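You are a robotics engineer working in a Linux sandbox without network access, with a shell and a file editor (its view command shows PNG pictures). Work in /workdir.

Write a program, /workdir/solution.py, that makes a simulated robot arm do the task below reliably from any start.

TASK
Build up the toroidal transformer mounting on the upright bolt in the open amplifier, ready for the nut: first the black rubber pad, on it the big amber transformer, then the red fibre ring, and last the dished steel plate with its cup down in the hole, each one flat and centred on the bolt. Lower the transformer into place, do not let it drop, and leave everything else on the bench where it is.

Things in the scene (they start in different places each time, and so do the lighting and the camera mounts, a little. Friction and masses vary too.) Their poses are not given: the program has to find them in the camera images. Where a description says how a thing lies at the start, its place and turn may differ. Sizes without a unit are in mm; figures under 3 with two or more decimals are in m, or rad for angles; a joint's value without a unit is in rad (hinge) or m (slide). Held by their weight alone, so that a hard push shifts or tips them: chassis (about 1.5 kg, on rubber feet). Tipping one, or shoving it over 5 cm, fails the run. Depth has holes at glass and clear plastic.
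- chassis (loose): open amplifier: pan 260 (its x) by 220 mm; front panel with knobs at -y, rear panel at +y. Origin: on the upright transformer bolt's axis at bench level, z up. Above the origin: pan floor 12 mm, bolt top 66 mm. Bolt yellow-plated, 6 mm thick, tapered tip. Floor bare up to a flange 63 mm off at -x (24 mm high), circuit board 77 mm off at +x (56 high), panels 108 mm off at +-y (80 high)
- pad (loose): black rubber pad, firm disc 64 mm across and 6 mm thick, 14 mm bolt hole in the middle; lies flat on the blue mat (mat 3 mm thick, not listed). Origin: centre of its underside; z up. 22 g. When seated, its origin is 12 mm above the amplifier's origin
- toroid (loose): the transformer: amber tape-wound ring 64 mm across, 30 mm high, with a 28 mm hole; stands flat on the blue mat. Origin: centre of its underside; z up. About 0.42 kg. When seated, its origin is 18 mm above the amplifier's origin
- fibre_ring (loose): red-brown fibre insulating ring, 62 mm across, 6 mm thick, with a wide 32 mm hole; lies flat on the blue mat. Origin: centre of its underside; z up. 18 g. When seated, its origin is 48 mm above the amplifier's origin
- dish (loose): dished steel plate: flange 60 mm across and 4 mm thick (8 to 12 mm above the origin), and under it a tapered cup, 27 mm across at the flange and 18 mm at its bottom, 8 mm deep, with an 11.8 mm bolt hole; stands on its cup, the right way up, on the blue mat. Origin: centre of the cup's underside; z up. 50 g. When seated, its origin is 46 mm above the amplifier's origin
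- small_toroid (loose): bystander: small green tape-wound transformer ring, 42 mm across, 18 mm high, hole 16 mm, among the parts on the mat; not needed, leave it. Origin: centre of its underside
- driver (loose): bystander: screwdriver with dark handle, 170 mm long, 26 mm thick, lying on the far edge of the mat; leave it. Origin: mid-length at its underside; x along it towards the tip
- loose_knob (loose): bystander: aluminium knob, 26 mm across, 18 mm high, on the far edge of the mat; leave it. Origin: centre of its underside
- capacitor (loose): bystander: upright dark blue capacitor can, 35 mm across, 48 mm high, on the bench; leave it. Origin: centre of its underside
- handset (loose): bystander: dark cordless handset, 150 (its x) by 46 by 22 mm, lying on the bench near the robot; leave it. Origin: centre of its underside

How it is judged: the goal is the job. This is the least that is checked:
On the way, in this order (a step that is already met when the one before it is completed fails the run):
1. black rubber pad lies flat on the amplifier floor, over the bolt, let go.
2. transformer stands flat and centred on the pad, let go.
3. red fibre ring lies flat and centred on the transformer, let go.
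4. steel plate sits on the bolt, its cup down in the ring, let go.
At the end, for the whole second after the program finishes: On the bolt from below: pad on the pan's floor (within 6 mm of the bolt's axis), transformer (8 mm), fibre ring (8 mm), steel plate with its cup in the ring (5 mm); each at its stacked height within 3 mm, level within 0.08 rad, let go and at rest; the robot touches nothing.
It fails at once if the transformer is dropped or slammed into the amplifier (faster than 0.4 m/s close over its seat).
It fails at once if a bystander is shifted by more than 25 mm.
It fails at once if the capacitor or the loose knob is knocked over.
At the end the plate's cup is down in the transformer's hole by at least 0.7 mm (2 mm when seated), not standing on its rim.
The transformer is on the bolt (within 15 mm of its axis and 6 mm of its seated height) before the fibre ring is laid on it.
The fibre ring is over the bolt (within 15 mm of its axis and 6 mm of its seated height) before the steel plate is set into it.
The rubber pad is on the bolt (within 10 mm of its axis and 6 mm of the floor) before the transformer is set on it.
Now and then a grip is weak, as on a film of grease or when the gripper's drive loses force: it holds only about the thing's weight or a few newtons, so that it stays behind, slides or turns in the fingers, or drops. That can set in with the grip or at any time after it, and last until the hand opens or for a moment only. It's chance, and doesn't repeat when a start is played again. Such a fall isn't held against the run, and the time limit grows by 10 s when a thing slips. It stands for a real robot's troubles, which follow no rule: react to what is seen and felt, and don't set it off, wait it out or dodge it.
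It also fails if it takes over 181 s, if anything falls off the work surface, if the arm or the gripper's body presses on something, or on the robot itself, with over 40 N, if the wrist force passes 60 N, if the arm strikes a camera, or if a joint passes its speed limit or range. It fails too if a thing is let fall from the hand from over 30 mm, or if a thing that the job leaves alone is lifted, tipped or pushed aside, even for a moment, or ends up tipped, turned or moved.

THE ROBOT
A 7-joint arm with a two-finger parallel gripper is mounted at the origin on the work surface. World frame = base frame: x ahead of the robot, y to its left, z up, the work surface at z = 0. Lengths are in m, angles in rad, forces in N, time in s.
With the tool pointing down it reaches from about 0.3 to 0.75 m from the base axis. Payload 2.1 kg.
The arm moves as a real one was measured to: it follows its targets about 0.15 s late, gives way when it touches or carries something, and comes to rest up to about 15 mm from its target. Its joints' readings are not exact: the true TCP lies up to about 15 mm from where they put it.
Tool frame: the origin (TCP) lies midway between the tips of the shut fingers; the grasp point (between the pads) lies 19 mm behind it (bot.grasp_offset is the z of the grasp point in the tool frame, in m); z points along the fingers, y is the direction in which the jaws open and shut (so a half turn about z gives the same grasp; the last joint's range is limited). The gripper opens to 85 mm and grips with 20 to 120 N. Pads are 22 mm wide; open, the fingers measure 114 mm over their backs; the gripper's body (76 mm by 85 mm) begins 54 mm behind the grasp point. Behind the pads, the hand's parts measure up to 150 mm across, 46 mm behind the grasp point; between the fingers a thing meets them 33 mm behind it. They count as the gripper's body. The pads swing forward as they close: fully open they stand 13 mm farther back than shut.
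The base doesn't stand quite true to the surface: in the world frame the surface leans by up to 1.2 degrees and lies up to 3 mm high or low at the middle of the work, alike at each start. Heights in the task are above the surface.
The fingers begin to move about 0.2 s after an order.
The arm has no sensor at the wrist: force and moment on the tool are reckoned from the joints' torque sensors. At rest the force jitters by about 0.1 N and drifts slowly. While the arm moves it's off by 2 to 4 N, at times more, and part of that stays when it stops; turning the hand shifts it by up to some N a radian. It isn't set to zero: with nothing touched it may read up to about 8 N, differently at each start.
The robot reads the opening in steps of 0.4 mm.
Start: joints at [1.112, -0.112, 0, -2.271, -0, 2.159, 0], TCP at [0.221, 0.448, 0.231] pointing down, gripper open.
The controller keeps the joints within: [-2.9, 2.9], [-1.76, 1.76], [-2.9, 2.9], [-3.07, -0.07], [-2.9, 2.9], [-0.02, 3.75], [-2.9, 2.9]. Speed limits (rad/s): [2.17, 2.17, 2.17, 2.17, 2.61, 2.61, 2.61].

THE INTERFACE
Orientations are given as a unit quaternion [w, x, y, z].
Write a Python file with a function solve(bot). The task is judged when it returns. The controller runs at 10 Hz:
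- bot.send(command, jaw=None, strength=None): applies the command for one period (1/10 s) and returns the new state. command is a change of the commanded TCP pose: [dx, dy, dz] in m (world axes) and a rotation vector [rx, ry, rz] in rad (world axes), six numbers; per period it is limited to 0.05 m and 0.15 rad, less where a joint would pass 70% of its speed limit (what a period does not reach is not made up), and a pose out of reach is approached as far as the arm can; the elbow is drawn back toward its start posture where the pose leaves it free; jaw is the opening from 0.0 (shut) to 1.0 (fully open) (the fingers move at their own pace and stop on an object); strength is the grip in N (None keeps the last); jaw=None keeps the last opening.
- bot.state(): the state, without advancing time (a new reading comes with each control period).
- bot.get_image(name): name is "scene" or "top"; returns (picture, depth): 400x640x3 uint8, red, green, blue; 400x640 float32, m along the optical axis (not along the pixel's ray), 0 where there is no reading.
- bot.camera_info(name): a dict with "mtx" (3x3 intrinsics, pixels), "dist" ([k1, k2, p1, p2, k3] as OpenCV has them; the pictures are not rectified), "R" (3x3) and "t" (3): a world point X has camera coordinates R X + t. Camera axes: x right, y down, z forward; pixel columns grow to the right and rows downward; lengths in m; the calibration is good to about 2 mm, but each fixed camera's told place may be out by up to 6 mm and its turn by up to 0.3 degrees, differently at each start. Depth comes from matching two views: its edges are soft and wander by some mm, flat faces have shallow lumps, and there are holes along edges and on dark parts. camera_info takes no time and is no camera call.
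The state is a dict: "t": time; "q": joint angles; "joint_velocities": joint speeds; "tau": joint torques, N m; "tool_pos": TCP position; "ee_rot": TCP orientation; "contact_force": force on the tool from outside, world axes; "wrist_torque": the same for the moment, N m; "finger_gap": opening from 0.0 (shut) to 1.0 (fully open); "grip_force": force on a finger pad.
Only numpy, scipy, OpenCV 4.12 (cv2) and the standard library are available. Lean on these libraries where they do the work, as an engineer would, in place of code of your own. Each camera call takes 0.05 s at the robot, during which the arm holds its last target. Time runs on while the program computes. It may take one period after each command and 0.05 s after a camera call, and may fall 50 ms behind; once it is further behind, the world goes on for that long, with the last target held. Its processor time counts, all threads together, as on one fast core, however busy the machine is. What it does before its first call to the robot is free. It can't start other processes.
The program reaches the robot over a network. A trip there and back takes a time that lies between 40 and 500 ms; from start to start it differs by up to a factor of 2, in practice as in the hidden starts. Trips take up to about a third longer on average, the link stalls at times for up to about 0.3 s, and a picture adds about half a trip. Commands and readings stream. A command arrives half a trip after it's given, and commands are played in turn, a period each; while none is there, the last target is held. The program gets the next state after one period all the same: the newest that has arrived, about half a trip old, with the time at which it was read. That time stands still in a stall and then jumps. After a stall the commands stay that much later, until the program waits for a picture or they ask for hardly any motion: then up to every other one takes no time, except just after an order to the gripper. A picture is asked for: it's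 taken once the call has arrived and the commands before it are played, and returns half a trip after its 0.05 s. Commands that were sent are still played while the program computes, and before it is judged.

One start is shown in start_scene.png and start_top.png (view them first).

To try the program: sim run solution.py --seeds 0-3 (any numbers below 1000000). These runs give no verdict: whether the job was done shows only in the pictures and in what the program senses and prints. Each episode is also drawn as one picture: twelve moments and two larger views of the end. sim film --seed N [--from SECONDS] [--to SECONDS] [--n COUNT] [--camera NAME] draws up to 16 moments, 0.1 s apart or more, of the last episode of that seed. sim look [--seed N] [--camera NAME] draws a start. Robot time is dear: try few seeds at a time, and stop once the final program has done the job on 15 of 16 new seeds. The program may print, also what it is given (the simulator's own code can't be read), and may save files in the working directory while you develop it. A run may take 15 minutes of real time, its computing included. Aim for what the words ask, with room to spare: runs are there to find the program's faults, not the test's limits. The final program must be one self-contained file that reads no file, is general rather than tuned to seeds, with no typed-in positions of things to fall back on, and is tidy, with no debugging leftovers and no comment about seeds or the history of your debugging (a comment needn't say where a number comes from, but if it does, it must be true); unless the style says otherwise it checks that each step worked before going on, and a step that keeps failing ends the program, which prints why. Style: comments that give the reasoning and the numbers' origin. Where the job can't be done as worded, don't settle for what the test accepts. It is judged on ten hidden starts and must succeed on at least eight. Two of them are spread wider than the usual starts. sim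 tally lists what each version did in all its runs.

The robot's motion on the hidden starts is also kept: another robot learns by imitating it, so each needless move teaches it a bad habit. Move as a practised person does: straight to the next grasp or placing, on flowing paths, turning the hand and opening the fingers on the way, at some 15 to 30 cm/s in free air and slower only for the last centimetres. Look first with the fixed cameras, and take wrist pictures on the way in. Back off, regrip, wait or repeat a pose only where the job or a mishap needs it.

View /workdir/start_scene.png

View /workdir/start_top.png

```bash
cd /workdir; ls -la; sim --help; sim run --help; sim film --help; sim look --help; nproc; python3 -c "import matplotlib; print(1)"
```

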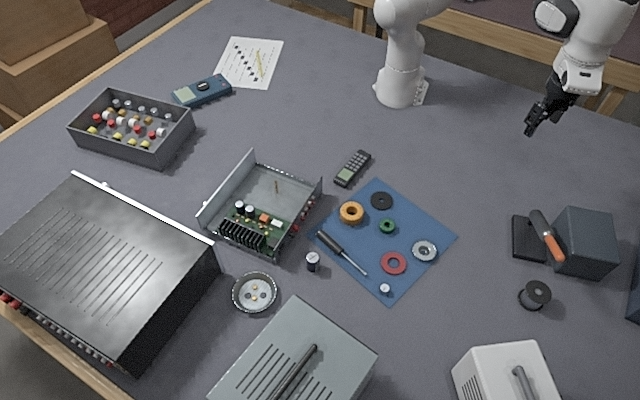

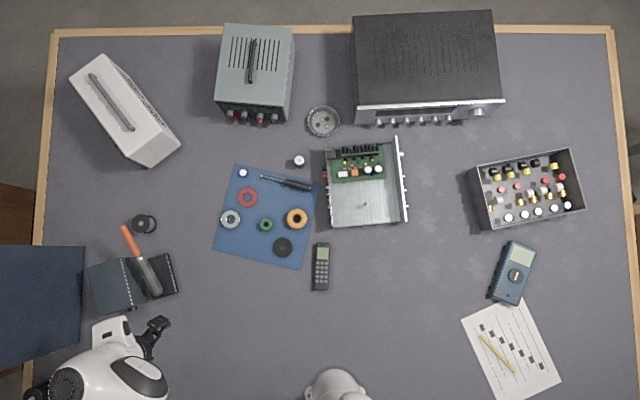

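```text
total 764
drwxr-xr-x  3 agent agent   4096 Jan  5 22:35 .
drwxr-xr-x 23 root  root    4096 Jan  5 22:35 ..
drwxr-xr-x  2 agent agent   4096 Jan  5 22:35 pics
-rw-r--r--  1 agent agent 401795 Jan  1  1970 start_scene.png
-rw-r--r--  1 agent agent 363602 Jan  1  1970 start_top.png
usage: sim [-h] {run,look,film,tally} ...

positional arguments:
  {run,look,film,tally}

options:
  -h, --help            show this help message and exit
usage: sim run [-h] [--seeds SEEDS] [--film] program

positional arguments:
  program

options:
  -h, --help     show this help message and exit
  --seeds SEEDS
  --film
usage: sim film [-h] [--seed SEED] [--from START] [--to STOP] [--n N]
                [--camera CAMERA]

options:
  -h, --help       show this help message and exit
  --seed SEED
  --from START
  --to STOP
  --n N
  --camera CAMERA
usage: sim look [-h] [--seed SEED] [--camera CAMERA]

options:
  -h, --help       show this help message and exit
  --seed SEED
  --camera CAMERA
4
Traceback (most recent call last):
  File "<string>", line 1, in <module>
    import matplotlib; print(1)
    ^^^^^^^^^^^^^^^^^
ModuleNotFoundError: No module named 'matplotlib'
```

```bash
cd /workdir; mkdir -p data; cat > cap.py <<'E'
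import numpy as np, pickle, time, os
def solve(bot):
    d={}
    s=bot.state(); print({k:np.round(v,4) for k,v in s.items()}, bot.grasp_offset, [a for a in dir(bot) if a[0]!='_'])
    for n in ("top","scene"):
        d[n]=[bot.get_image(n) for i in range(2)]; d[n+'_i']=bot.camera_info(n)
        print(bot.state()['t'])
        i=d[n+'_i']; print(n,i, -np.array(i['R']).T@np.array(i['t']))
    d['s']=s
    print(bot.send([0]*6)['t'])
    f='data/cap_%d.pkl'%int(abs(d['top_i']['t'][0])*1e7); print(f)
    pickle.dump(d,open(f,'wb'))
E
sim run cap.py --seeds 0-7; ls data pics
```

```text
seed 0: ran (2.49 s)
  peaks (forces smoothed over 0.04 s; joint_speed as a share of its limit): {'wrist_N': 0.06, 'joint_speed': 0.0}
  printed:
    {'t': np.float64(0.0), 'q': array([ 1.1120e+00, -1.0850e-01,  1.0000e-04, -2.2705e+00, -0.0000e+00,
            2.1592e+00,  0.0000e+00]), 'joint_velocities': array([-0.0015, -0.0004, -0.001 ,  0.0002,  0.0008,  0.0019, -0.    ]), 'tau': array([  0.3347, -27.6948,   0.2452,  23.0667,   0.7325,   2.2754,
            -0.1325]), 'tool_pos': array([0.2213, 0.4481, 0.2299]), 'ee_rot': array([ 7.000e-04,  8.494e-01,  5.278e-01, -1.200e-03]), 'contact_force': array([ 1.3954,  1.2374, -1.9804]), 'wrist_torque': array([ 0.1454, -0.3169, -0.0971]), 'grip_force': np.float64(0.0), 'finger_gap': np.float64(1.0016)} -0.0187 ['IKError', 'camera_info', 'get_image', 'grasp_offset', 'send', 'state']
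    0.425
    top {'mtx': array([[370.14092694,   0.        , 320.19538177],
           [  0.        , 370.14092694, 208.96174744],
           [  0.        ,   0.        ,   1.        ]]), 'dist': array([-0.0233267,  0.       ,  0.       ,  0.       ,  0.       ]), 'R': array([[ 0.01105275, -0.99993035,  0.00413873],
           [-0.99352766, -0.01144973, -0.11301187],
           [ 0.11305139, -0.00286285, -0.99358502]]), 't': array([0.02783263, 0.54293316, 1.13139096])} [0.41120617 0.03728614 1.18537581]
    0.9583
    scene {'mtx': array([[426.59035445,   0.        , 320.90499922],
           [  0.        , 426.59035445, 203.05904732],
           [  0.        ,   0.        ,   1.        ]]), 'dist': array([-0.00013568,  0.        ,  0.        ,  0.        ,  0.        ]), 'R': array([[-0.48261855,  0.87581475,  0.00527862],
           [ 0.68660577,  0.38208273, -0.61853481],
           [-0.54373877, -0.29489204, -0.78573967]]), 't': array([ 0.23012002, -0.35907606,  1.48632601])} [1.16577696 0.37395997 0.94454955]
    1.0667
    data/cap_278326.pkl
seed 1: ran (2.53 s)
  peaks (forces smoothed over 0.04 s; joint_speed as a share of its limit): {'wrist_N': 0.06, 'joint_speed': 0.0}
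  printed:
    {'t': np.float64(0.0), 'q': array([ 1.112 , -0.1084,  0.    , -2.2705,  0.    ,  2.1593, -0.    ]), 'joint_velocities': array([-0.0013,  0.0002,  0.002 ,  0.0016,  0.001 ,  0.0007,  0.0004]), 'tau': array([  0.4018, -27.042 ,   0.3476,  23.7917,   0.5848,   2.9433,
            -0.1533]), 'tool_pos': array([0.2213, 0.4481, 0.2299]), 'ee_rot': array([ 7.000e-04,  8.494e-01,  5.278e-01, -1.200e-03]), 'contact_force': array([-0.2148, -2.2095, -0.5385]), 'wrist_torque': array([-0.0869,  0.0227, -0.1079]), 'grip_force': np.float64(0.0), 'finger_gap': np.float64(1.0016)} -0.0187 ['IKError', 'camera_info', 'get_image', 'grasp_offset', 'send', 'state']
    0.4083
    top {'mtx': array([[370.14092694,   0.        , 320.19538177],
           [  0.        , 370.14092694, 208.96174744],
           [  0.        ,   0.        ,   1.        ]]), 'dist': array([-0.0233267,  0.       ,  0.       ,  0.       ,  0.       ]), 'R': array([[ 0.01437875, -0.99944175,  0.03015695],
           [-0.9930298 , -0.0178021 , -0.11651137],
           [ 0.11698318, -0.02827146, -0.99273141]]), 't': array([0.01674883, 0.54464062, 1.11230859])} [0.41048215 0.05788182 1.16717541]
    0.975
    scene {'mtx': array([[426.59035445,   0.        , 320.90499922],
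           [  0.        , 426.59035445, 203.05904732],
           [  0.        ,   0.        ,   1.        ]]), 'dist': array([-0.00013568,  0.        ,  0.        ,  0.        ,  0.        ]), 'R': array([[-0.51087565,  0.85954139, -0.01395212],
           [ 0.69142849,  0.40120411, -0.60080105],
           [-0.51081573, -0.31658152, -0.79927682]]), 't': array([ 0.26138592, -0.38571521,  1.46765175])} [1.14992978 0.39470993 0.9449688 ]
    1.075
    data/cap_167488.pkl
seed 2: ran (2.73 s)
  peaks (forces smoothed over 0.04 s; joint_speed as a share of its limit): {'wrist_N': 0.06, 'joint_speed': 0.0}
  printed:
    {'t': np.float64(0.0), 'q': array([ 1.1120e+00, -1.0840e-01,  1.0000e-04, -2.2705e+00, -0.0000e+00,
            2.1593e+00,  0.0000e+00]), 'joint_velocities': array([ 0.0011,  0.0009,  0.0012, -0.0009,  0.0008, -0.0001, -0.0001]), 'tau': array([ -0.1581, -27.8208,  -0.248 ,  23.769 ,   0.4571,   2.7247,
            -0.0844]), 'tool_pos': array([0.2213, 0.4482, 0.2299]), 'ee_rot': array([ 7.000e-04,  8.493e-01,  5.278e-01, -1.200e-03]), 'contact_force': array([-0.1172,  0.0048, -1.9737]), 'wrist_torque': array([ 0.0811,  0.1325, -0.0087]), 'grip_force': np.float64(0.0), 'finger_gap': np.float64(1.0016)} -0.0187 ['IKError', 'camera_info', 'get_image', 'grasp_offset', 'send', 'state']
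    0.5583
    top {'mtx': array([[370.14092694,   0.        , 320.19538177],
           [  0.        , 370.14092694, 208.96174744],
           [  0.        ,   0.        ,   1.        ]]), 'dist': array([-0.0233267,  0.       ,  0.       ,  0.       ,  0.       ]), 'R': array([[ 2.22466229e-03, -9.99650948e-01, -2.63255049e-02],
           [-9.93880764e-01,  6.97005682e-04, -1.10456056e-01],
           [ 1.10435850e-01,  2.64101403e-02, -9.93532298e-01]]), 't': array([0.0590733 , 0.53486257, 1.11513669])} [0.40830714 0.02922896 1.16855827]
    1.1667
    scene {'mtx': array([[426.59035445,   0.        , 320.90499922],
           [  0.        , 426.59035445, 203.05904732],
           [  0.        ,   0.        ,   1.        ]]), 'dist': array([-0.00013568,  0.        ,  0.        ,  0.        ,  0.        ]), 'R': array([[-0.52246221,  0.85257812,  0.01199107],
           [ 0.67050775,  0.41949529, -0.61191753],
           [-0.52673769, -0.31166368, -0.79083067]]), 't': array([ 0.24226448, -0.35644855,  1.46694901])} [1.13827288 0.40017382 0.93908615]
    1.2333
    data/cap_590732.pkl
seed 3: ran (2.42 s)
  peaks (forces smoothed over 0.04 s; joint_speed as a share of its limit): {'wrist_N': 0.06, 'joint_speed': 0.0}
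  printed:
    {'t': np.float64(0.0), 'q': array([ 1.112 , -0.1084,  0.    , -2.2705,  0.    ,  2.1593,  0.    ]), 'joint_velocities': array([ 0.0002,  0.0012, -0.    , -0.0005,  0.    , -0.0015, -0.0003]), 'tau': array([  0.192 , -26.0782,   0.0662,  21.8304,   0.6352,   2.2309,
            -0.0456]), 'tool_pos': array([0.2213, 0.4481, 0.2299]), 'ee_rot': array([ 7.000e-04,  8.494e-01,  5.278e-01, -1.200e-03]), 'contact_force': array([0.8972, 0.6789, 1.4169]), 'wrist_torque': array([ 0.0848, -0.0984, -0.0201]), 'grip_force': np.float64(0.0), 'finger_gap': np.float64(1.0016)} -0.0187 ['IKError', 'camera_info', 'get_image', 'grasp_offset', 'send', 'state']
    0.3917
    top {'mtx': array([[370.14092694,   0.        , 320.19538177],
           [  0.        , 370.14092694, 208.96174744],
           [  0.        ,   0.        ,   1.        ]]), 'dist': array([-0.0233267,  0.       ,  0.       ,  0.       ,  0.       ]), 'R': array([[ 1.48964929e-02, -9.99888840e-01, -6.33616712e-04],
           [-9.97254125e-01, -1.48112607e-02, -7.25591956e-02],
           [ 7.25417453e-02,  1.71275442e-03, -9.97363906e-01]]), 't': array([0.0201022 , 0.52371457, 1.16641176])} [0.43736352 0.02585906 1.20135004]
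    0.8917
    scene {'mtx': array([[426.59035445,   0.        , 320.90499922],
           [  0.        , 426.59035445, 203.05904732],
           [  0.        ,   0.        ,   1.        ]]), 'dist': array([-0.00013568,  0.        ,  0.        ,  0.        ,  0.        ]), 'R': array([[-0.52415298,  0.85161039, -0.00483805],
           [ 0.66481611,  0.40562033, -0.62728916],
           [-0.53224355, -0.3320119 , -0.77877141]]), 't': array([ 0.26947566, -0.340828  ,  1.47948936])} [1.15528308 0.39996656 0.93969004]
    0.9917
    data/cap_201021.pkl
seed 4: ran (3.16 s)
  peaks (forces smoothed over 0.04 s; joint_speed as a share of its limit): {'wrist_N': 0.06, 'joint_speed': 0.0}
  printed:
    {'t': np.float64(0.0), 'q': array([ 1.1120e+00, -1.0840e-01,  1.0000e-04, -2.2705e+00,  0.0000e+00,
            2.1593e+00, -0.0000e+00]), 'joint_velocities': array([-0.0004, -0.0004, -0.0004,  0.0006,  0.0006, -0.0008, -0.0003]), 'tau': array([ -1.0699, -27.3036,  -1.1546,  23.9644,   0.069 ,   3.1792,
            -0.2696]), 'tool_pos': array([0.2213, 0.4482, 0.2299]), 'ee_rot': array([ 7.000e-04,  8.493e-01,  5.278e-01, -1.200e-03]), 'contact_force': array([-3.0069, -0.8724, -0.5527]), 'wrist_torque': array([-0.0844,  0.4486, -0.1647]), 'grip_force': np.float64(0.0), 'finger_gap': np.float64(1.0016)} -0.0187 ['IKError', 'camera_info', 'get_image', 'grasp_offset', 'send', 'state']
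    0.775
    top {'mtx': array([[370.14092694,   0.        , 320.19538177],
           [  0.        , 370.14092694, 208.96174744],
           [  0.        ,   0.        ,   1.        ]]), 'dist': array([-0.0233267,  0.       ,  0.       ,  0.       ,  0.       ]), 'R': array([[-0.02720861, -0.99962915,  0.00111772],
           [-0.99331299,  0.02691116, -0.11227236],
           [ 0.11220065, -0.00416503, -0.99367684]]), 't': array([0.03909545, 0.55736655, 1.13566008])} [0.42728137 0.02881163 1.19101228]
    1.5417
    scene {'mtx': array([[426.59035445,   0.        , 320.90499922],
           [  0.        , 426.59035445, 203.05904732],
           [  0.        ,   0.        ,   1.        ]]), 'dist': array([-0.00013568,  0.        ,  0.        ,  0.        ,  0.        ]), 'R': array([[-0.49464719,  0.86900396,  0.01250091],
           [ 0.65407928,  0.38170398, -0.65305618],
           [-0.57228005, -0.31485582, -0.75720628]]), 't': array([ 0.23196896, -0.31019362,  1.50472183])} [1.1787563  0.39059061 0.93391115]
    1.575
    data/cap_390954.pkl
seed 5: ran (2.75 s)
  peaks (forces smoothed over 0.04 s; joint_speed as a share of its limit): {'wrist_N': 0.06, 'joint_speed': 0.0}
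  printed:
    {'t': np.float64(0.0), 'q': array([ 1.1120e+00, -1.0850e-01,  1.0000e-04, -2.2706e+00,  0.0000e+00,
            2.1592e+00, -0.0000e+00]), 'joint_velocities': array([-0.0007, -0.0011,  0.0008,  0.0002,  0.0007, -0.0025, -0.0012]), 'tau': array([ -0.1941, -27.3561,  -0.3029,  23.6764,   0.8401,   3.0507,
             0.2187]), 'tool_pos': array([0.2213, 0.4481, 0.2299]), 'ee_rot': array([ 7.000e-04,  8.493e-01,  5.278e-01, -1.200e-03]), 'contact_force': array([-0.3178, -1.2368, -0.4591]), 'wrist_torque': array([-0.3608,  0.0049,  0.2507]), 'grip_force': np.float64(0.0), 'finger_gap': np.float64(1.0016)} -0.0187 ['IKError', 'camera_info', 'get_image', 'grasp_offset', 'send', 'state']
    0.6833
    top {'mtx': array([[370.14092694,   0.        , 320.19538177],
           [  0.        , 370.14092694, 208.96174744],
           [  0.        ,   0.        ,   1.        ]]), 'dist': array([-0.0233267,  0.       ,  0.       ,  0.       ,  0.       ]), 'R': array([[-0.0068628 , -0.99992382,  0.01025974],
           [-0.99461543,  0.00576467, -0.10347418],
           [ 0.10340715, -0.01091462, -0.99457922]]), 't': array([0.02761683, 0.53605765, 1.14976723])} [0.41446659 0.0370738  1.19871939]
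    1.2
    scene {'mtx': array([[426.59035445,   0.        , 320.90499922],
           [  0.        , 426.59035445, 203.05904732],
           [  0.        ,   0.        ,   1.        ]]), 'dist': array([-0.00013568,  0.        ,  0.        ,  0.        ,  0.        ]), 'R': array([[-0.51219495,  0.85886541, -0.00255555],
           [ 0.66602428,  0.39530957, -0.63256778],
           [-0.54228036, -0.32570009, -0.77450079]]), 't': array([ 0.266371  , -0.3454999 ,  1.49625358])} [1.17793413 0.3951325  0.94097819]
    1.2917
    data/cap_276168.pkl
seed 6: ran (2.8 s)
  peaks (forces smoothed over 0.04 s; joint_speed as a share of its limit): {'wrist_N': 0.06, 'joint_speed': 0.0}
  printed:
    {'t': np.float64(0.0), 'q': array([ 1.112 , -0.1085,  0.    , -2.2705, -0.    ,  2.1593, -0.    ]), 'joint_velocities': array([ 0.0002, -0.0005, -0.0002,  0.0007,  0.0004, -0.0009, -0.0001]), 'tau': array([ -0.7002, -26.6331,  -0.8008,  22.1017,   0.4821,   2.1095,
             0.0803]), 'tool_pos': array([0.2214, 0.4481, 0.2299]), 'ee_rot': array([ 7.000e-04,  8.494e-01,  5.278e-01, -1.200e-03]), 'contact_force': array([-0.0495,  2.1051,  0.1149]), 'wrist_torque': array([0.2981, 0.0013, 0.15  ]), 'grip_force': np.float64(0.0), 'finger_gap': np.float64(1.0016)} -0.0187 ['IKError', 'camera_info', 'get_image', 'grasp_offset', 'send', 'state']
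    0.4917
    top {'mtx': array([[370.14092694,   0.        , 320.19538177],
           [  0.        , 370.14092694, 208.96174744],
           [  0.        ,   0.        ,   1.        ]]), 'dist': array([-0.0233267,  0.       ,  0.       ,  0.       ,  0.       ]), 'R': array([[ 0.01846194, -0.99967269,  0.01771072],
           [-0.99116234, -0.02062636, -0.13104107],
           [ 0.13136348, -0.01513493, -0.99121873]]), 't': array([0.01367357, 0.55611973, 1.10250364])} [0.40612378 0.04182614 1.16545462]
    1.25
    scene {'mtx': array([[426.59035445,   0.        , 320.90499922],
           [  0.        , 426.59035445, 203.05904732],
           [  0.        ,   0.        ,   1.        ]]), 'dist': array([-0.00013568,  0.        ,  0.        ,  0.        ,  0.        ]), 'R': array([[-0.50766543,  0.8615169 ,  0.00802741],
           [ 0.6702401 ,  0.40077203, -0.62462788],
           [-0.54134464, -0.31172169, -0.78088128]]), 't': array([ 0.2389788 , -0.35082228,  1.49885764])} [1.16785498 0.40194191 0.94937811]
    1.35
    data/cap_136735.pkl
seed 7: ran (3.13 s)
  peaks (forces smoothed over 0.04 s; joint_speed as a share of its limit): {'wrist_N': 0.06, 'joint_speed': 0.0}
  printed:
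    {'t': np.float64(0.0), 'q': array([ 1.112 , -0.1084,  0.    , -2.2706,  0.    ,  2.1593, -0.    ]), 'joint_velocities': array([ 0.0002,  0.0004,  0.0016, -0.0007,  0.0006,  0.0001, -0.0009]), 'tau': array([  0.5226, -26.9332,   0.3108,  23.3022,   0.7103,   2.7484,
            -0.0467]), 'tool_pos': array([0.2213, 0.4481, 0.2298]), 'ee_rot': array([ 8.000e-04,  8.494e-01,  5.278e-01, -1.200e-03]), 'contact_force': array([ 0.5328, -1.3925, -0.0176]), 'wrist_torque': array([-0.1698, -0.056 ,  0.007 ]), 'grip_force': np.float64(0.0), 'finger_gap': np.float64(1.0016)} -0.0187 ['IKError', 'camera_info', 'get_image', 'grasp_offset', 'send', 'state']
    0.7
    top {'mtx': array([[370.14092694,   0.        , 320.19538177],
           [  0.        , 370.14092694, 208.96174744],
           [  0.        ,   0.        ,   1.        ]]), 'dist': array([-0.0233267,  0.       ,  0.       ,  0.       ,  0.       ]), 'R': array([[ 0.02964771, -0.99952283, -0.00866723],
           [-0.99113346, -0.02827308, -0.12982716],
           [ 0.12952016,  0.01243946, -0.99149876]]), 't': array([0.03557486, 0.5455801 , 1.11414335])} [0.39538396 0.03712377 1.1758112 ]
    1.525
    scene {'mtx': array([[426.59035445,   0.        , 320.90499922],
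           [  0.        , 426.59035445, 203.05904732],
           [  0.        ,   0.        ,   1.        ]]), 'dist': array([-0.00013568,  0.        ,  0.        ,  0.        ,  0.        ]), 'R': array([[-0.48925441,  0.87199001, -0.0162339 ],
           [ 0.69343901,  0.37764967, -0.61361475],
           [-0.52893521, -0.31147094, -0.78943866]]), 't': array([ 0.24146693, -0.37028894,  1.44802735])} [1.14082421 0.38030118 0.91983396]
    1.6167
    data/cap_355748.pkl
seed 0 drawn, picture: /workdir/pics/film_8_0.png
seed 1 drawn, picture: /workdir/pics/film_8_1.png
seed 2 drawn, picture: /workdir/pics/film_8_2.png
seed 3 drawn, picture: /workdir/pics/film_8_3.png
seed 4 drawn, picture: /workdir/pics/film_8_4.png
seed 5 drawn, picture: /workdir/pics/film_8_5.png
seed 6 drawn, picture: /workdir/pics/film_8_6.png
seed 7 drawn, picture: /workdir/pics/film_8_7.png
8 run
data:
cap_136735.pkl
cap_167488.pkl
cap_201021.pkl
cap_276168.pkl
cap_278326.pkl
cap_355748.pkl
cap_390954.pkl
cap_590732.pkl

pics:
film_8_0.png
film_8_1.png
film_8_2.png
film_8_3.png
film_8_4.png
film_8_5.png
film_8_6.png
film_8_7.png
```

```bash
cd /workdir; i=0; for n in 278326 167488 590732 201021 390954 276168 136735 355748; do mv data/cap_$n.pkl data/s$i.pkl; i=$((i+1)); done
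cat > v1.py <<'E'
import pickle,numpy as np,cv2
D=[pickle.load(open(f'data/s{i}.pkl','rb')) for i in range(8)]
ims=[cv2.resize(d['top'][0][0][90:330,150:490,::-1],None,fx=1.5,fy=1.5,interpolation=cv2.INTER_CUBIC) for d in D]
cv2.imwrite('o.png',np.vstack([np.hstack(ims[:3]),np.hstack(ims[3:6]),np.hstack(ims[6:]+ims[:1])]))
d=D[0]
rows=[]
for n,sl in (('top',np.s_[130:290,200:420]),('scene',np.s_[145:305,230:450])):
    im,dep=d[n][0]; I=d[n+'_i']
    uv=np.stack(np.meshgrid(np.arange(640.),np.arange(400.)),-1).reshape(-1,1,2)
    r=cv2.undistortPoints(uv,I['mtx'],I['dist']).reshape(400,640,2)
    P=(np.dstack([r*dep[...,None],dep])-I['t'])@I['R']
    z=cv2.applyColorMap(np.clip((P[...,2]+.015)/.08*255,0,255).astype('u1'),cv2.COLORMAP_TURBO); z[dep==0]=0
    rows.append(np.hstack([cv2.resize(a[sl],None,fx=4,fy=4,interpolation=cv2.INTER_NEAREST) for a in (im[...,::-1],z)]))
    dd=(d[n][1][1]-dep)[(dep>0)&(d[n][1][1]>0)]; print(np.std(dd),np.median(abs(dd)),np.std(d[n][1][0].astype(float)-im))
cv2.imwrite('o2.png',np.vstack(rows))
E
python3 v1.py
```

View /workdir/o.png

View /workdir/o2.png

View /workdir/pics/film_8_0.png

```text
0.0049834233 0.002369523 3.213298289410247
0.005963544 0.0023992062 3.3120995988410673
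```

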